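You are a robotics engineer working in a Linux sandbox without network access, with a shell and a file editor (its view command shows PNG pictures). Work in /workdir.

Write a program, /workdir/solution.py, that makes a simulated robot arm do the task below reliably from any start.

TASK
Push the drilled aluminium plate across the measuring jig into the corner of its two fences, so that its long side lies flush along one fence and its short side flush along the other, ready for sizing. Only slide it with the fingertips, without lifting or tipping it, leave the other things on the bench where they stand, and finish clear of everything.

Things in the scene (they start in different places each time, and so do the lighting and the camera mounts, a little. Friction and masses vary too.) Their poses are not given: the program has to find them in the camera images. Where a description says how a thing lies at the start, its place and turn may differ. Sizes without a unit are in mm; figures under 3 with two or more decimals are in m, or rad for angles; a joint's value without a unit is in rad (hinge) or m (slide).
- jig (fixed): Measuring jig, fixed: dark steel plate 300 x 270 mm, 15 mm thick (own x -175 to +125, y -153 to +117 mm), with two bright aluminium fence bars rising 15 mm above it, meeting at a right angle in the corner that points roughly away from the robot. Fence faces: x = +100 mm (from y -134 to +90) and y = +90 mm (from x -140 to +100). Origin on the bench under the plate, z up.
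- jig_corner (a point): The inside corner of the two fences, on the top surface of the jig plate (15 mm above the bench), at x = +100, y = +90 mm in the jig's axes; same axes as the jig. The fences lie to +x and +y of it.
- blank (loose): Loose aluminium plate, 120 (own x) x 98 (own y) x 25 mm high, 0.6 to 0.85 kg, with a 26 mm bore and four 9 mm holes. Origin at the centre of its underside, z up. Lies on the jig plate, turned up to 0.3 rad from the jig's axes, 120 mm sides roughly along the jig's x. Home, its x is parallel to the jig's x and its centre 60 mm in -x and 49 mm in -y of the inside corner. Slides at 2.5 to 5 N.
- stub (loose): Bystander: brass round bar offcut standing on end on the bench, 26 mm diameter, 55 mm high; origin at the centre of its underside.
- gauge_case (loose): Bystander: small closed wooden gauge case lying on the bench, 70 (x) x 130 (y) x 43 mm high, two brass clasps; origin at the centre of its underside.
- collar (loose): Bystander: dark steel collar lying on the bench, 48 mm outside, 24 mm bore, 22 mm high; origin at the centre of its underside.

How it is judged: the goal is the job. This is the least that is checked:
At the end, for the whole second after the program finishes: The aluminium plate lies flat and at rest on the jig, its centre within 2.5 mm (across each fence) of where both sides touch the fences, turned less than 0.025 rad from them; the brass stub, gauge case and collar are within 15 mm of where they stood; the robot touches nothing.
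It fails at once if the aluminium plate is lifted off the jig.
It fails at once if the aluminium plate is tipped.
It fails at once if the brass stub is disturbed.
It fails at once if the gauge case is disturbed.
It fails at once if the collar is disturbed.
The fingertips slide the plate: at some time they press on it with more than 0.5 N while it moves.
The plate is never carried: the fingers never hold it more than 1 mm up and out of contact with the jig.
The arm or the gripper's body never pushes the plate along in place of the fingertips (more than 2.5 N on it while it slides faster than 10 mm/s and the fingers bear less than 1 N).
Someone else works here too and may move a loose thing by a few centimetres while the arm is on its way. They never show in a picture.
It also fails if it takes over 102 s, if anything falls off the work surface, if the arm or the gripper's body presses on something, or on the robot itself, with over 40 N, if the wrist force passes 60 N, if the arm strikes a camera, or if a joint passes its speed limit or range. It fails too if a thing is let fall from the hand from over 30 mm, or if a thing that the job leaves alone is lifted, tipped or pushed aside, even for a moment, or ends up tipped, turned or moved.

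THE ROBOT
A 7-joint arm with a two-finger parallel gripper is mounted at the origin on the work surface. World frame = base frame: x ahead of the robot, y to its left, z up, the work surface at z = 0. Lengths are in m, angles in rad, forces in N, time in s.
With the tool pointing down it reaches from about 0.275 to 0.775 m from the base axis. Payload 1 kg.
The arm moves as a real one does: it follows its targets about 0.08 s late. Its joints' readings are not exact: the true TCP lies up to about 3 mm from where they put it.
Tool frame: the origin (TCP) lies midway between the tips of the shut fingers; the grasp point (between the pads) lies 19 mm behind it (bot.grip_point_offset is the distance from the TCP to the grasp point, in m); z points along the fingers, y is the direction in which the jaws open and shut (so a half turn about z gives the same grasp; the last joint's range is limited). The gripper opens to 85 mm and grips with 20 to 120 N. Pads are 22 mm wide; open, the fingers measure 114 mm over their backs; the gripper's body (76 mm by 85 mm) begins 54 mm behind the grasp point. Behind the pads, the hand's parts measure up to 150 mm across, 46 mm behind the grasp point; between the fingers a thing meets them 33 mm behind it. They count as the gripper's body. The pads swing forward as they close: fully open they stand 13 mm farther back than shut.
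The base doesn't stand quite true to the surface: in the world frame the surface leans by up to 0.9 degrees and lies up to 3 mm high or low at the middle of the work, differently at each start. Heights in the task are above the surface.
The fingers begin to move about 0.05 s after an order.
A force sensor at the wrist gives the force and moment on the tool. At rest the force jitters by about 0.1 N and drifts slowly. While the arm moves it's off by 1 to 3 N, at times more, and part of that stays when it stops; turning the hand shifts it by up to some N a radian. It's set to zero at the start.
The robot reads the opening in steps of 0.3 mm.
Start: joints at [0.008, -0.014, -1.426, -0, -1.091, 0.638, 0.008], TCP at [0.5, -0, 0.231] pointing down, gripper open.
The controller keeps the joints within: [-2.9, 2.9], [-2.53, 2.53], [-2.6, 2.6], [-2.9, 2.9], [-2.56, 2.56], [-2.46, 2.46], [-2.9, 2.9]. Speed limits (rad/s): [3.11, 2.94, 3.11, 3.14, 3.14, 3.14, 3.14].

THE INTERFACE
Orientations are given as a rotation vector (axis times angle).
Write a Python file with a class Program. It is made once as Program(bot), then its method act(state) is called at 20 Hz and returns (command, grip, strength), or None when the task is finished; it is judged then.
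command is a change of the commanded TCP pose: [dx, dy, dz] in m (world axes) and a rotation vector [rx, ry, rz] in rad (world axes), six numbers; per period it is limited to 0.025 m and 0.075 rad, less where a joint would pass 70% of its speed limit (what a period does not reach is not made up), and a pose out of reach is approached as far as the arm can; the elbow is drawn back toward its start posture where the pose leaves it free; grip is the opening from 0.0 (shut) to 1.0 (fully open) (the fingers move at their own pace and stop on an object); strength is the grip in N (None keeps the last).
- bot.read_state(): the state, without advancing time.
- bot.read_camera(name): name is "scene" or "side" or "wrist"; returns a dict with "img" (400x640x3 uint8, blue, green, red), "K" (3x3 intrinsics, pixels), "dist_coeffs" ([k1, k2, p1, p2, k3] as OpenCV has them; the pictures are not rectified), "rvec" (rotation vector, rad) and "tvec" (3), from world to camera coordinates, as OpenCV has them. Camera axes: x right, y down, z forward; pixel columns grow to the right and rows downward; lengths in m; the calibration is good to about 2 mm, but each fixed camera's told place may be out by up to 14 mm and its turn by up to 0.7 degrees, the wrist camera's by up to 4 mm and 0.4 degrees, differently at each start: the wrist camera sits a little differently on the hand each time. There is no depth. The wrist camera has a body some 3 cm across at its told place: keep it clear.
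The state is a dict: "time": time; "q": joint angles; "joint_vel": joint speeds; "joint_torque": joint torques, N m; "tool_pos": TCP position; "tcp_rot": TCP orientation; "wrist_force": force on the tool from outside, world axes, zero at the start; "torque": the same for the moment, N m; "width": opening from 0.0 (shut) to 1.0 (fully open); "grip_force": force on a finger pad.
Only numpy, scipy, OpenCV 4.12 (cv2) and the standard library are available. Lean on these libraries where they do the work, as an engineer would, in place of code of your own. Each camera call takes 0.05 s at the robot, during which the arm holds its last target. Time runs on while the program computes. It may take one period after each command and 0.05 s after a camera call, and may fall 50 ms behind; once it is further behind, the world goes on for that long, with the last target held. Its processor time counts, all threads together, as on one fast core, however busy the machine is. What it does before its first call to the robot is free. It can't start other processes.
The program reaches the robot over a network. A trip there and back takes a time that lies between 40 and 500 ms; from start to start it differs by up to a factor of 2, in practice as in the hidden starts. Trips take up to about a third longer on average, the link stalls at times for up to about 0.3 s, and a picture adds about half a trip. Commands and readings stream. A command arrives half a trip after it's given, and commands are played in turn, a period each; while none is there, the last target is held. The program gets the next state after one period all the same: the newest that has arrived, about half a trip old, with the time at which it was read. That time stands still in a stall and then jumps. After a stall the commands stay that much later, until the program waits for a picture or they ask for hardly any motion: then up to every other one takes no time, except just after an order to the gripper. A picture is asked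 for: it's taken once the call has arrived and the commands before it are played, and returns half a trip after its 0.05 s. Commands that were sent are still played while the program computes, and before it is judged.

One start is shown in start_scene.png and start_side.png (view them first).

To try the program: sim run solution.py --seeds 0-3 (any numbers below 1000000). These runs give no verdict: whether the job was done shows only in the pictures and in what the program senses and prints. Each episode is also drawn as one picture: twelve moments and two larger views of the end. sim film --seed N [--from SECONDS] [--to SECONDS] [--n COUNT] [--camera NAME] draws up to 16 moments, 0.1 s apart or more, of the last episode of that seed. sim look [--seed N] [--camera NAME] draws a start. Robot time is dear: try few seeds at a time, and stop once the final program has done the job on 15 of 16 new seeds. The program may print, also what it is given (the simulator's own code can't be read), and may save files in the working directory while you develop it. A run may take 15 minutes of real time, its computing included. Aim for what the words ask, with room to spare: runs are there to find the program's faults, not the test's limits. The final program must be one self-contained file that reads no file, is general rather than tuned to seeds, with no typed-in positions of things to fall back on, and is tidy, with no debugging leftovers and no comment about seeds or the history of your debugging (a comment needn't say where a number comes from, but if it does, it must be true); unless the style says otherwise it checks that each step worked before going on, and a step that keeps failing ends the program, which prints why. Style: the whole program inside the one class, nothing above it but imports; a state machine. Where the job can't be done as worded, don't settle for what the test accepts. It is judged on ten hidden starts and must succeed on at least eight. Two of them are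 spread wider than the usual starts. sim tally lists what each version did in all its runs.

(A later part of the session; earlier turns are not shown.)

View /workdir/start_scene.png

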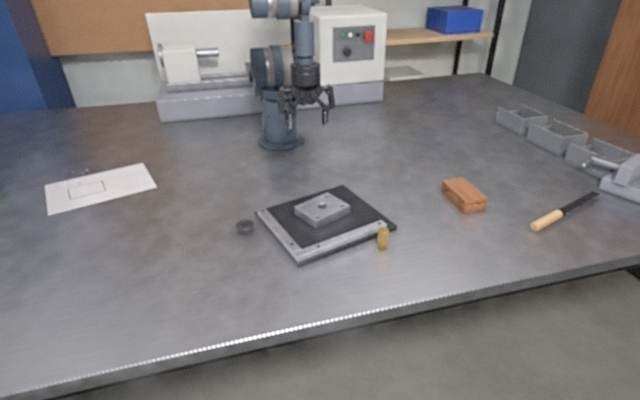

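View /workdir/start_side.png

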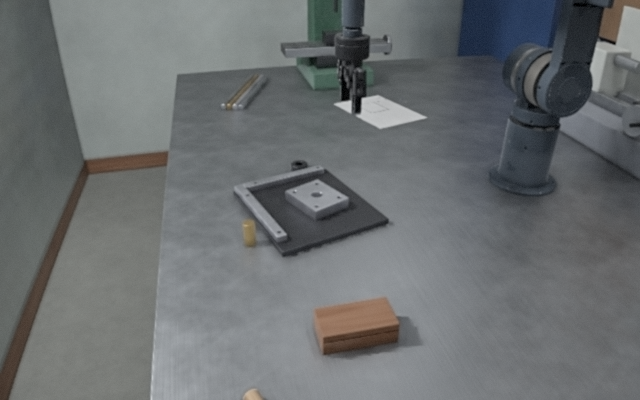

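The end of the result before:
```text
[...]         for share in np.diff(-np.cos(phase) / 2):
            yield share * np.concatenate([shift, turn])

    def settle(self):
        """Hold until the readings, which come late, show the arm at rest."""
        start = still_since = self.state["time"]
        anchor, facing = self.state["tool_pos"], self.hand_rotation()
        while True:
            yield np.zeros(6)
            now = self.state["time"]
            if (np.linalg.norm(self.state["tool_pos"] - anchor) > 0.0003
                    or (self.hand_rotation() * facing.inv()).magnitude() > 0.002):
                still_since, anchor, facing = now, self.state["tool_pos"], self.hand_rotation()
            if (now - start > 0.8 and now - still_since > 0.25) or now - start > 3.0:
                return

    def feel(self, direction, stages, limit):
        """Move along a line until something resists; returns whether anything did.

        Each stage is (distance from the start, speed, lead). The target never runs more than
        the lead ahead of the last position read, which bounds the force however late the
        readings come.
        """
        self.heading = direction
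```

```bash
cd /workdir; sim run solution.py --seeds 100-107 | grep -v drawn
```

```text
seed 100: ran (57.92 s, 0.96 s of it while the program computed)
  peaks (forces smoothed over 0.04 s; joint_speed as a share of its limit): {'wrist_N': 19.3, 'joint_speed': 0.35}
  printed:
      6.5 s  INSPECT: gaps 41.4 and 61.1 mm, turn 0.245 rad
     26.9 s  PUSH: felt the y fence, +2.7 mm from where it was seen
     33.5 s  INSPECT: gaps 28.0 and -0.2 mm, turn -0.002 rad
     50.4 s  PUSH: felt the x fence, +2.8 mm from where it was seen
     55.9 s  INSPECT: gaps 0.2 and 0.1 mm, turn -0.002 rad
     55.9 s  INSPECT: done: the plate is flush along both fences
seed 101: ran (61.33 s, 0.97 s of it while the program computed)
  peaks (forces smoothed over 0.04 s; joint_speed as a share of its limit): {'wrist_N': 18.63, 'joint_speed': 0.36}
  printed:
      7.3 s  INSPECT: gaps 79.6 and 45.3 mm, turn -0.086 rad
     25.5 s  PUSH: felt the y fence, +1.5 mm from where it was seen
     31.0 s  INSPECT: gaps 84.6 and 0.4 mm, turn 0.002 rad
     53.0 s  PUSH: felt the x fence, +1.3 mm from where it was seen
     59.2 s  INSPECT: gaps 0.5 and 0.5 mm, turn -0.004 rad
     59.2 s  INSPECT: done: the plate is flush along both fences
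seed 102: ran (58.48 s, 0.96 s of it while the program computed)
  peaks (forces smoothed over 0.04 s; joint_speed as a share of its limit): {'wrist_N': 19.8, 'joint_speed': 0.36}
  printed:
      7.0 s  INSPECT: gaps 56.8 and 67.6 mm, turn 0.040 rad
     26.2 s  PUSH: felt the y fence, -0.9 mm from where it was seen
     32.7 s  INSPECT: gaps 56.1 and -0.0 mm, turn 0.000 rad
     50.9 s  PUSH: felt the x fence, -1.0 mm from where it was seen
     56.4 s  INSPECT: gaps -0.4 and 0.1 mm, turn -0.001 rad
     56.4 s  INSPECT: done: the plate is flush along both fences
seed 103: ran (53.25 s, 0.96 s of it while the program computed)
  peaks (forces smoothed over 0.04 s; joint_speed as a share of its limit): {'wrist_N': 19.51, 'joint_speed': 0.36}
  printed:
      6.0 s  INSPECT: gaps 48.0 and 86.0 mm, turn 0.096 rad
     24.2 s  PUSH: felt the y fence, +1.8 mm from where it was seen
     29.4 s  INSPECT: gaps 43.4 and 0.1 mm, turn 0.000 rad
     46.0 s  PUSH: felt the x fence, +1.8 mm from where it was seen
     51.4 s  INSPECT: gaps 0.5 and 0.1 mm, turn -0.001 rad
     51.4 s  INSPECT: done: the plate is flush along both fences
seed 104: ran (56.28 s, 0.88 s of it while the program computed)
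  peaks (forces smoothed over 0.04 s; joint_speed as a share of its limit): {'wrist_N': 19.65, 'joint_speed': 0.35}
  printed:
      6.3 s  INSPECT: gaps 74.0 and 53.3 mm, turn -0.053 rad
     23.3 s  PUSH: felt the y fence, +2.3 mm from where it was seen
     29.1 s  INSPECT: gaps 77.4 and -0.2 mm, turn -0.001 rad
     48.8 s  PUSH: felt the x fence, +2.1 mm from where it was seen
     54.3 s  INSPECT: gaps -0.1 and 0.2 mm, turn -0.001 rad
     54.3 s  INSPECT: done: the plate is flush along both fences
seed 105: ran (55.13 s, 0.93 s of it while the program computed)
  peaks (forces smoothed over 0.04 s; joint_speed as a share of its limit): {'wrist_N': 15.32, 'joint_speed': 0.36}
  printed:
      6.6 s  INSPECT: gaps 73.0 and 81.0 mm, turn 0.023 rad
     24.5 s  PUSH: felt the y fence, -0.6 mm from where it was seen
     29.9 s  INSPECT: gaps 73.2 and 0.3 mm, turn 0.000 rad
     47.8 s  PUSH: felt the x fence, -0.6 mm from where it was seen
     53.2 s  INSPECT: gaps -0.2 and 0.3 mm, turn -0.002 rad
     53.2 s  INSPECT: done: the plate is flush along both fences
seed 106: ran (61.72 s, 0.96 s of it while the program computed)
  peaks (forces smoothed over 0.04 s; joint_speed as a share of its limit): {'wrist_N': 17.93, 'joint_speed': 0.36}
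  printed:
      6.5 s  INSPECT: gaps 42.2 and 84.4 mm, turn -0.186 rad
     29.8 s  PUSH: felt the y fence, -0.2 mm from where it was seen
     35.6 s  INSPECT: gaps 52.5 and 0.5 mm, turn 0.001 rad
     54.0 s  PUSH: felt the x fence, -1.1 mm from where it was seen
     59.5 s  INSPECT: gaps 0.2 and 0.3 mm, turn 0.001 rad
     59.5 s  INSPECT: done: the plate is flush along both fences
seed 107: ran (65.53 s, 0.97 s of it while the program computed)
  peaks (forces smoothed over 0.04 s; joint_speed as a share of its limit): {'wrist_N': 18.16, 'joint_speed': 0.36}
  printed:
      8.1 s  INSPECT: gaps 67.8 and 87.1 mm, turn 0.293 rad
     32.1 s  PUSH: felt the y fence, +0.8 mm from where it was seen
     38.8 s  INSPECT: gaps 53.0 and 0.1 mm, turn 0.002 rad
     58.0 s  PUSH: felt the x fence, +0.5 mm from where it was seen
     63.4 s  INSPECT: gaps 0.0 and -0.1 mm, turn -0.001 rad
     63.4 s  INSPECT: done: the plate is flush along both fences
8 run
```

```bash
cd /workdir; sim run solution.py --seeds 108-115 | grep -v drawn; ls pics | tail -40 | tr '\n' ' '; python3 - <<'E'
import glob,cv2,numpy as np
ims=[cv2.imread(glob.glob('pics/film_*_%d.png'%s)[0]) for s in range(100,116)]
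ims=[cv2.resize(i[675:],None,fx=.55,fy=.55,interpolation=cv2.INTER_AREA) for i in ims]; ims+= [ims[0]*0]*2
cv2.imwrite('m.png',np.vstack([np.hstack(ims[i:i+3]) for i in range(0,18,3)]))
E
```

View /workdir/m.png

```text
seed 108: ran (59.12 s, 0.94 s of it while the program computed)
  peaks (forces smoothed over 0.04 s; joint_speed as a share of its limit): {'wrist_N': 17.07, 'joint_speed': 0.35}
  printed:
      6.1 s  INSPECT: gaps 81.8 and 87.5 mm, turn 0.233 rad
     26.4 s  PUSH: felt the y fence, +2.8 mm from where it was seen
     31.9 s  INSPECT: gaps 69.6 and 0.7 mm, turn 0.002 rad
     50.9 s  PUSH: felt the x fence, +2.7 mm from where it was seen
     57.2 s  INSPECT: gaps -0.1 and 0.7 mm, turn -0.004 rad
     57.2 s  INSPECT: done: the plate is flush along both fences
seed 109: ran (59.23 s, 0.97 s of it while the program computed)
  peaks (forces smoothed over 0.04 s; joint_speed as a share of its limit): {'wrist_N': 18.14, 'joint_speed': 0.36}
  printed:
      7.1 s  INSPECT: gaps 63.0 and 82.0 mm, turn -0.005 rad
     27.0 s  PUSH: felt the y fence, -1.3 mm from where it was seen
     32.3 s  INSPECT: gaps 62.2 and -0.1 mm, turn -0.001 rad
     50.8 s  PUSH: felt the x fence, -1.2 mm from where it was seen
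     57.2 s  INSPECT: gaps 0.9 and 0.7 mm, turn -0.006 rad
     57.2 s  INSPECT: done: the plate is flush along both fences
seed 110: ran (55.81 s, 0.94 s of it while the program computed)
  peaks (forces smoothed over 0.04 s; joint_speed as a share of its limit): {'wrist_N': 16.1, 'joint_speed': 0.36}
  printed:
      6.7 s  INSPECT: gaps 82.1 and 47.4 mm, turn 0.119 rad
     23.9 s  PUSH: felt the y fence, +2.3 mm from where it was seen
     29.3 s  INSPECT: gaps 76.7 and 0.7 mm, turn 0.002 rad
     48.3 s  PUSH: felt the x fence, +1.9 mm from where it was seen
     53.9 s  INSPECT: gaps 0.3 and 0.9 mm, turn -0.003 rad
     53.9 s  INSPECT: done: the plate is flush along both fences
seed 111: ran (64.33 s, 0.95 s of it while the program computed)
  peaks (forces smoothed over 0.04 s; joint_speed as a share of its limit): {'wrist_N': 19.14, 'joint_speed': 0.36}
  printed:
      7.5 s  INSPECT: gaps 53.1 and 86.0 mm, turn 0.277 rad
     32.1 s  PUSH: felt the y fence, +1.0 mm from where it was seen
     37.7 s  INSPECT: gaps 39.6 and -0.2 mm, turn -0.002 rad
     56.6 s  PUSH: felt the x fence, +0.9 mm from where it was seen
     62.1 s  INSPECT: gaps 0.3 and -0.0 mm, turn -0.002 rad
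     62.1 s  INSPECT: done: the plate is flush along both fences
seed 112: ran (67.9 s, 0.95 s of it while the program computed)
  peaks (forces smoothed over 0.04 s; joint_speed as a share of its limit): {'wrist_N': 21.18, 'joint_speed': 0.35}
  printed:
      7.1 s  INSPECT: gaps 90.6 and 66.3 mm, turn -0.146 rad
     28.7 s  PUSH: felt the y fence, -0.8 mm from where it was seen
     34.2 s  INSPECT: gaps 96.7 and -0.8 mm, turn 0.003 rad
     60.2 s  PUSH: felt the x fence, +1.6 mm from where it was seen
     65.7 s  INSPECT: gaps 0.2 and 0.4 mm, turn -0.003 rad
     65.7 s  INSPECT: done: the plate is flush along both fences
seed 113: ran (54.09 s, 0.95 s of it while the program computed)
  peaks (forces smoothed over 0.04 s; joint_speed as a share of its limit): {'wrist_N': 16.16, 'joint_speed': 0.36}
  printed:
      7.5 s  INSPECT: gaps 69.4 and 41.3 mm, turn -0.197 rad
     22.8 s  PUSH: felt the y fence, -3.4 mm from where it was seen
     28.2 s  INSPECT: gaps 80.1 and 0.1 mm, turn 0.000 rad
     46.5 s  PUSH: felt the x fence, -3.0 mm from where it was seen
     52.1 s  INSPECT: gaps 0.1 and 0.3 mm, turn -0.002 rad
     52.1 s  INSPECT: done: the plate is flush along both fences
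seed 114: ran (55.31 s, 0.95 s of it while the program computed)
  peaks (forces smoothed over 0.04 s; joint_speed as a share of its limit): {'wrist_N': 16.59, 'joint_speed': 0.36}
  printed:
      7.0 s  INSPECT: gaps 61.5 and 59.1 mm, turn 0.006 rad
     23.6 s  PUSH: felt the y fence, +1.2 mm from where it was seen
     29.8 s  INSPECT: gaps 61.5 and -0.0 mm, turn -0.001 rad
     47.2 s  PUSH: felt the x fence, +1.9 mm from where it was seen
     53.4 s  INSPECT: gaps -0.0 and 0.5 mm, turn -0.001 rad
     53.4 s  INSPECT: done: the plate is flush along both fences
seed 115: ran (59.03 s, 0.93 s of it while the program computed)
  peaks (forces smoothed over 0.04 s; joint_speed as a share of its limit): {'wrist_N': 14.9, 'joint_speed': 0.36}
  printed:
      7.4 s  INSPECT: gaps 94.4 and 84.7 mm, turn -0.055 rad
     26.3 s  PUSH: felt the y fence, -0.7 mm from where it was seen
     31.8 s  INSPECT: gaps 97.4 and -0.2 mm, turn -0.001 rad
     51.7 s  PUSH: felt the x fence, -0.9 mm from where it was seen
     57.1 s  INSPECT: gaps -0.2 and -0.0 mm, turn -0.001 rad
     57.1 s  INSPECT: done: the plate is flush along both fences
8 run
film_15_10.png film_15_5.png film_15_6.png film_15_7.png film_15_8.png film_15_9.png film_16_6.png film_17_8.png film_18_7.png film_19_6.png film_20_8.png film_28_100.png film_28_101.png film_28_102.png film_28_103.png film_28_104.png film_28_105.png film_28_106.png film_28_107.png film_36_108.png film_36_109.png film_36_110.png film_36_111.png film_36_112.png film_36_113.png film_36_114.png film_36_115.png film_3_0.png film_3_1.png film_3_2.png film_5_1.png film_5_2.png film_9_1.png film_9_2.png film_9_3.png film_9_4.png look_1.png look_2.png
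```

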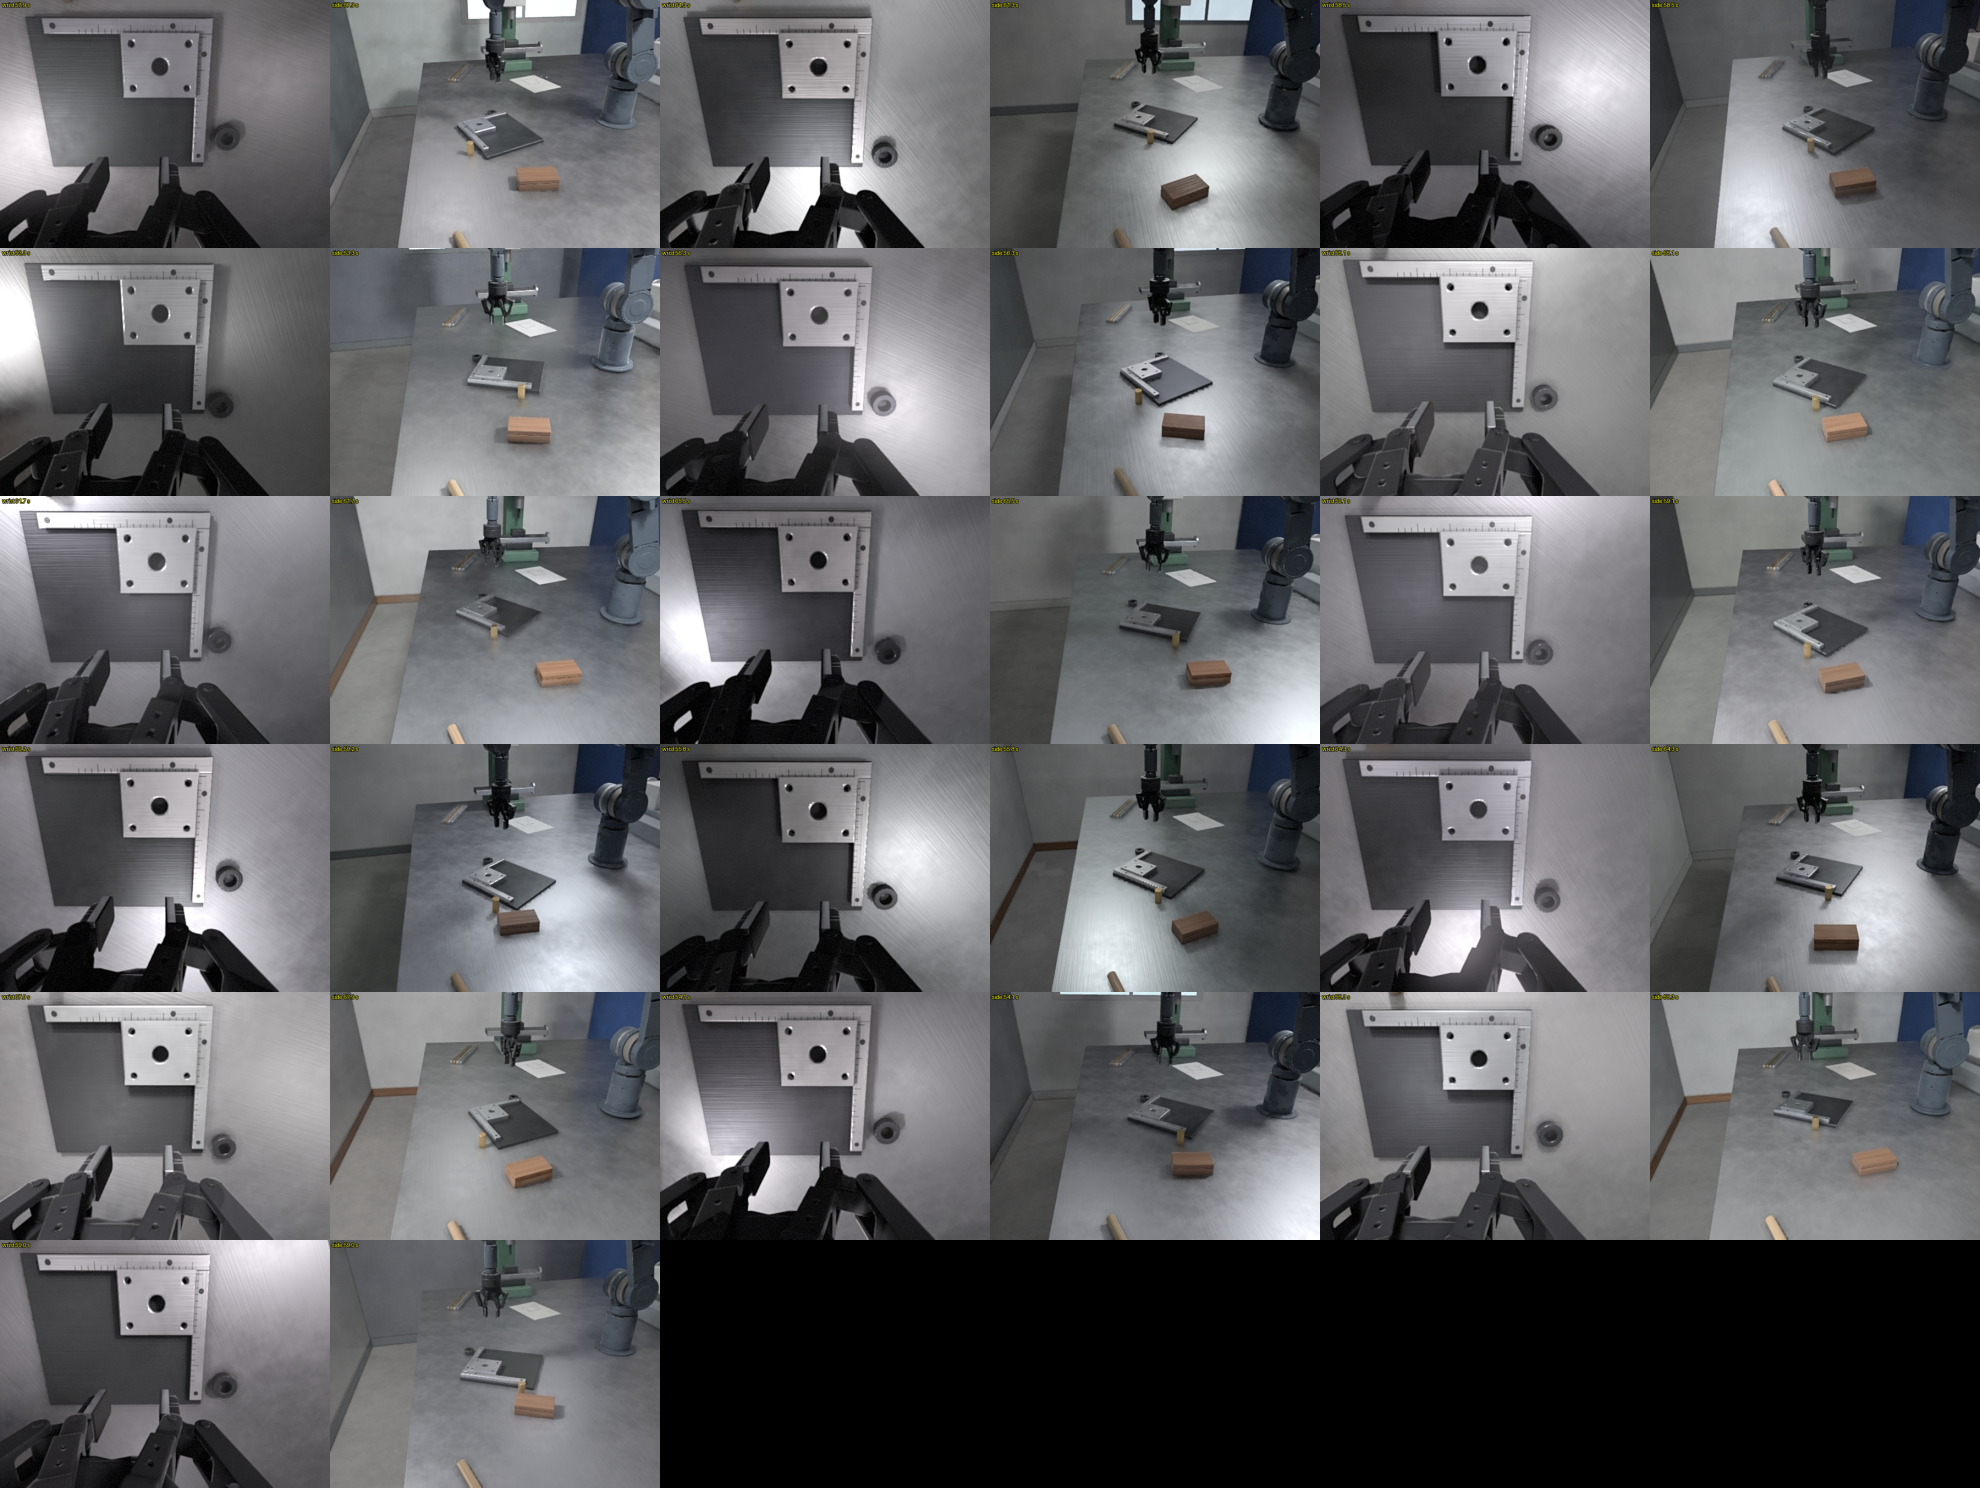

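```bash
cd /workdir; python3 - <<'E'
import glob,cv2,numpy as np
o=[]
for s in range(100,116):
    i=cv2.imread(glob.glob('pics/film_*_%d.png'%s)[0]); a=i[:225,:300];b=i[450:675,900:1200]
    g=lambda x:cv2.cvtColor(x,cv2.COLOR_BGR2GRAY)
    o.append(cv2.resize(np.dstack([g(b),g(b),g(a)])[60:160,70:250],None,fx=2.7,fy=2.7,interpolation=cv2.INTER_CUBIC))
cv2.imwrite('m.png',np.vstack([np.hstack(o[i:i+4]) for i in range(0,16,4)]))
E
sim tally; grep -n "view\[\"dz\|support\"\]\|seed" solution.py; mkdir -p dev; mv *.py *.sh *.txt data old dev/; mv dev/solution.py .; ls
```

View /workdir/m.png

```text
version 1, grab.py: 3 runs, on seeds 0-2; peak wrist force 1 N, highest fall 0 mm, largest shift of a thing to be left alone 0 mm
version 2, dbg.py: 2 runs, on seeds 1-2; peak wrist force 14 N, highest fall 0 mm, largest shift of a thing to be left alone 0 mm
version 3, dbg.py: 4 runs, on seeds 1-4; peak wrist force 20 N, highest fall 0 mm, largest shift of a thing to be left alone 0 mm
version 4, dbg.py: 6 runs, on seeds 5-10; peak wrist force 21 N, highest fall 0 mm, largest shift of a thing to be left alone 0 mm
version 5, f1.py: 1 runs, on seeds 6; peak wrist force 60 N, highest fall 0 mm, largest shift of a thing to be left alone 0 mm
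version 6, f2.py: 1 runs, on seeds 8; peak wrist force 17 N, highest fall 0 mm, largest shift of a thing to be left alone 0 mm
version 7, f3.py: 1 runs, on seeds 7; peak wrist force 24 N, highest fall 0 mm, largest shift of a thing to be left alone 0 mm
version 8, f1.py: 1 runs, on seeds 6; peak wrist force 18 N, highest fall 0 mm, largest shift of a thing to be left alone 0 mm
version 9, f2.py: 1 runs, on seeds 8; peak wrist force 20 N, highest fall 0 mm, largest shift of a thing to be left alone 0 mm
version 10, solution.py as it stands: 16 runs, on seeds 100-115; peak wrist force 21 N, highest fall 0 mm, largest shift of a thing to be left alone 0 mm
dev
m.png
pics
solution.py
start_scene.png
start_side.png
```

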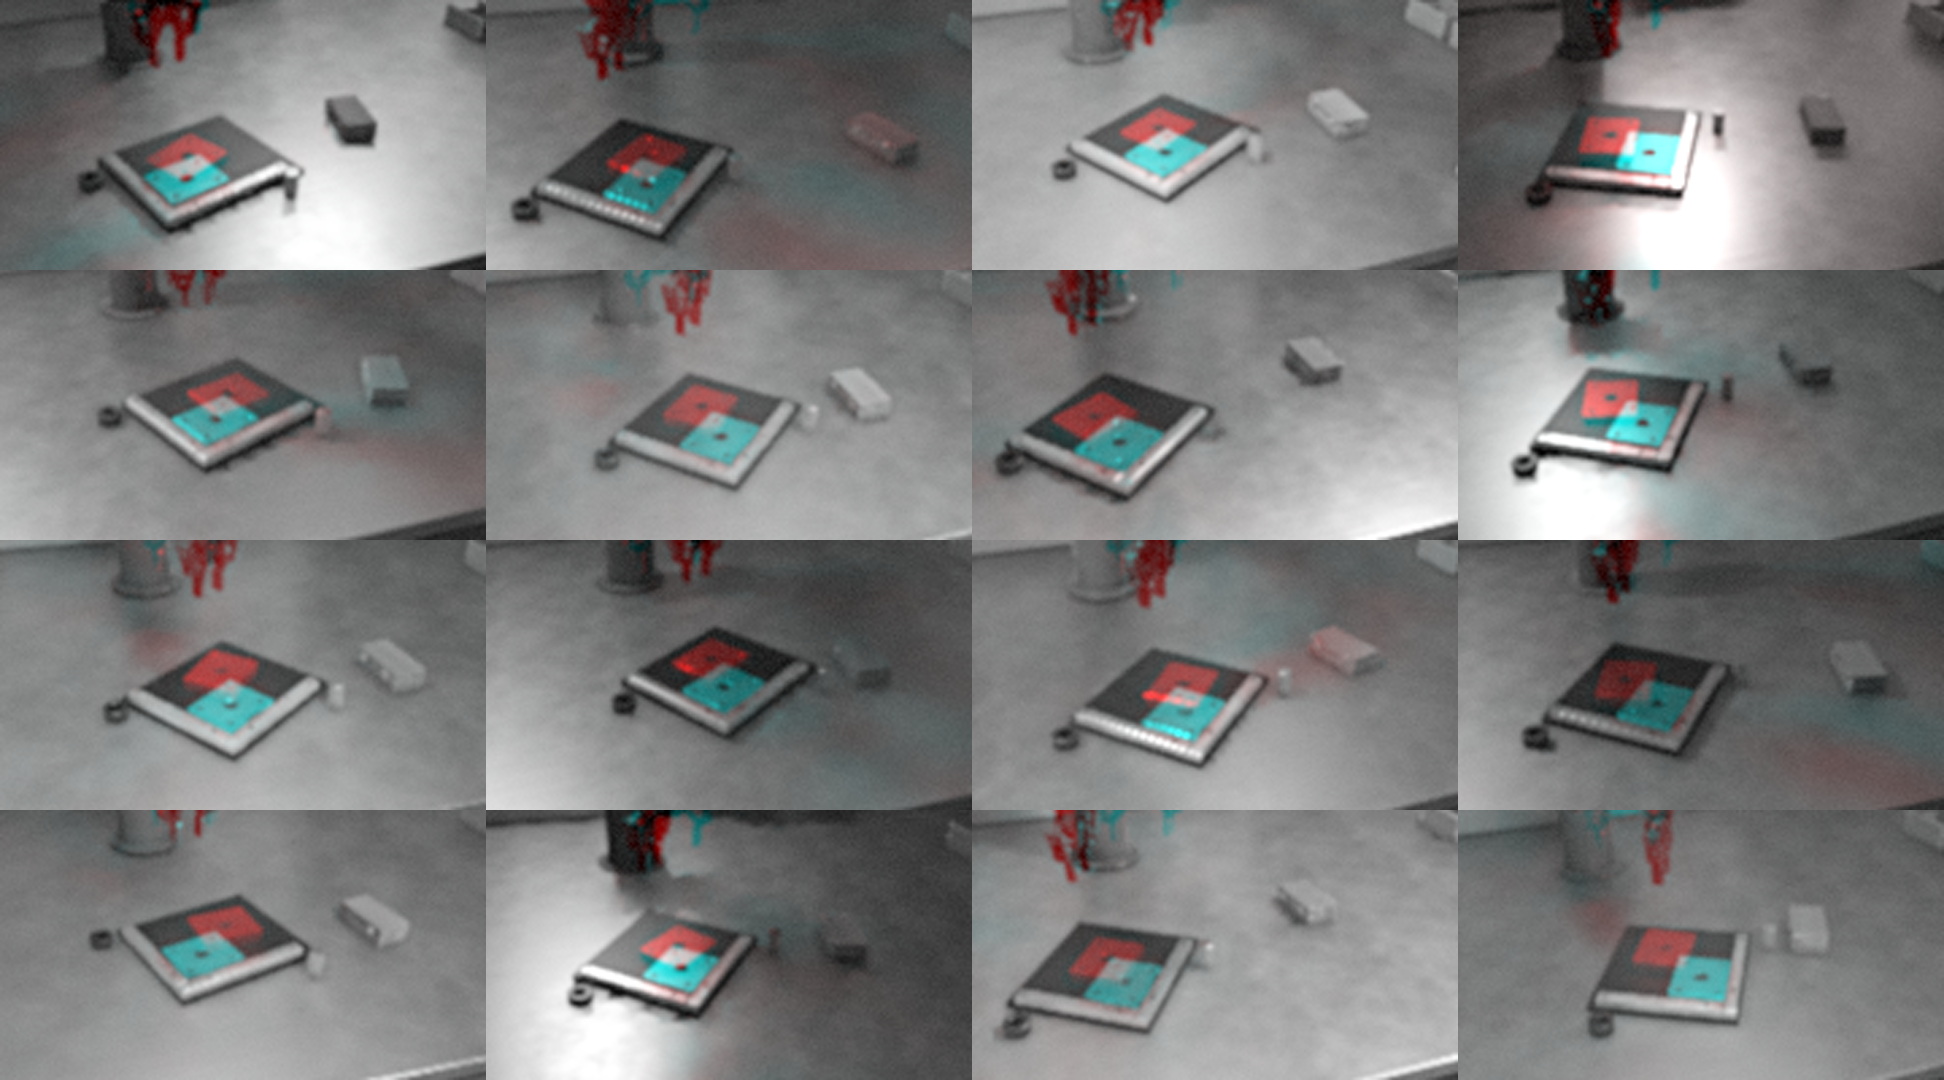

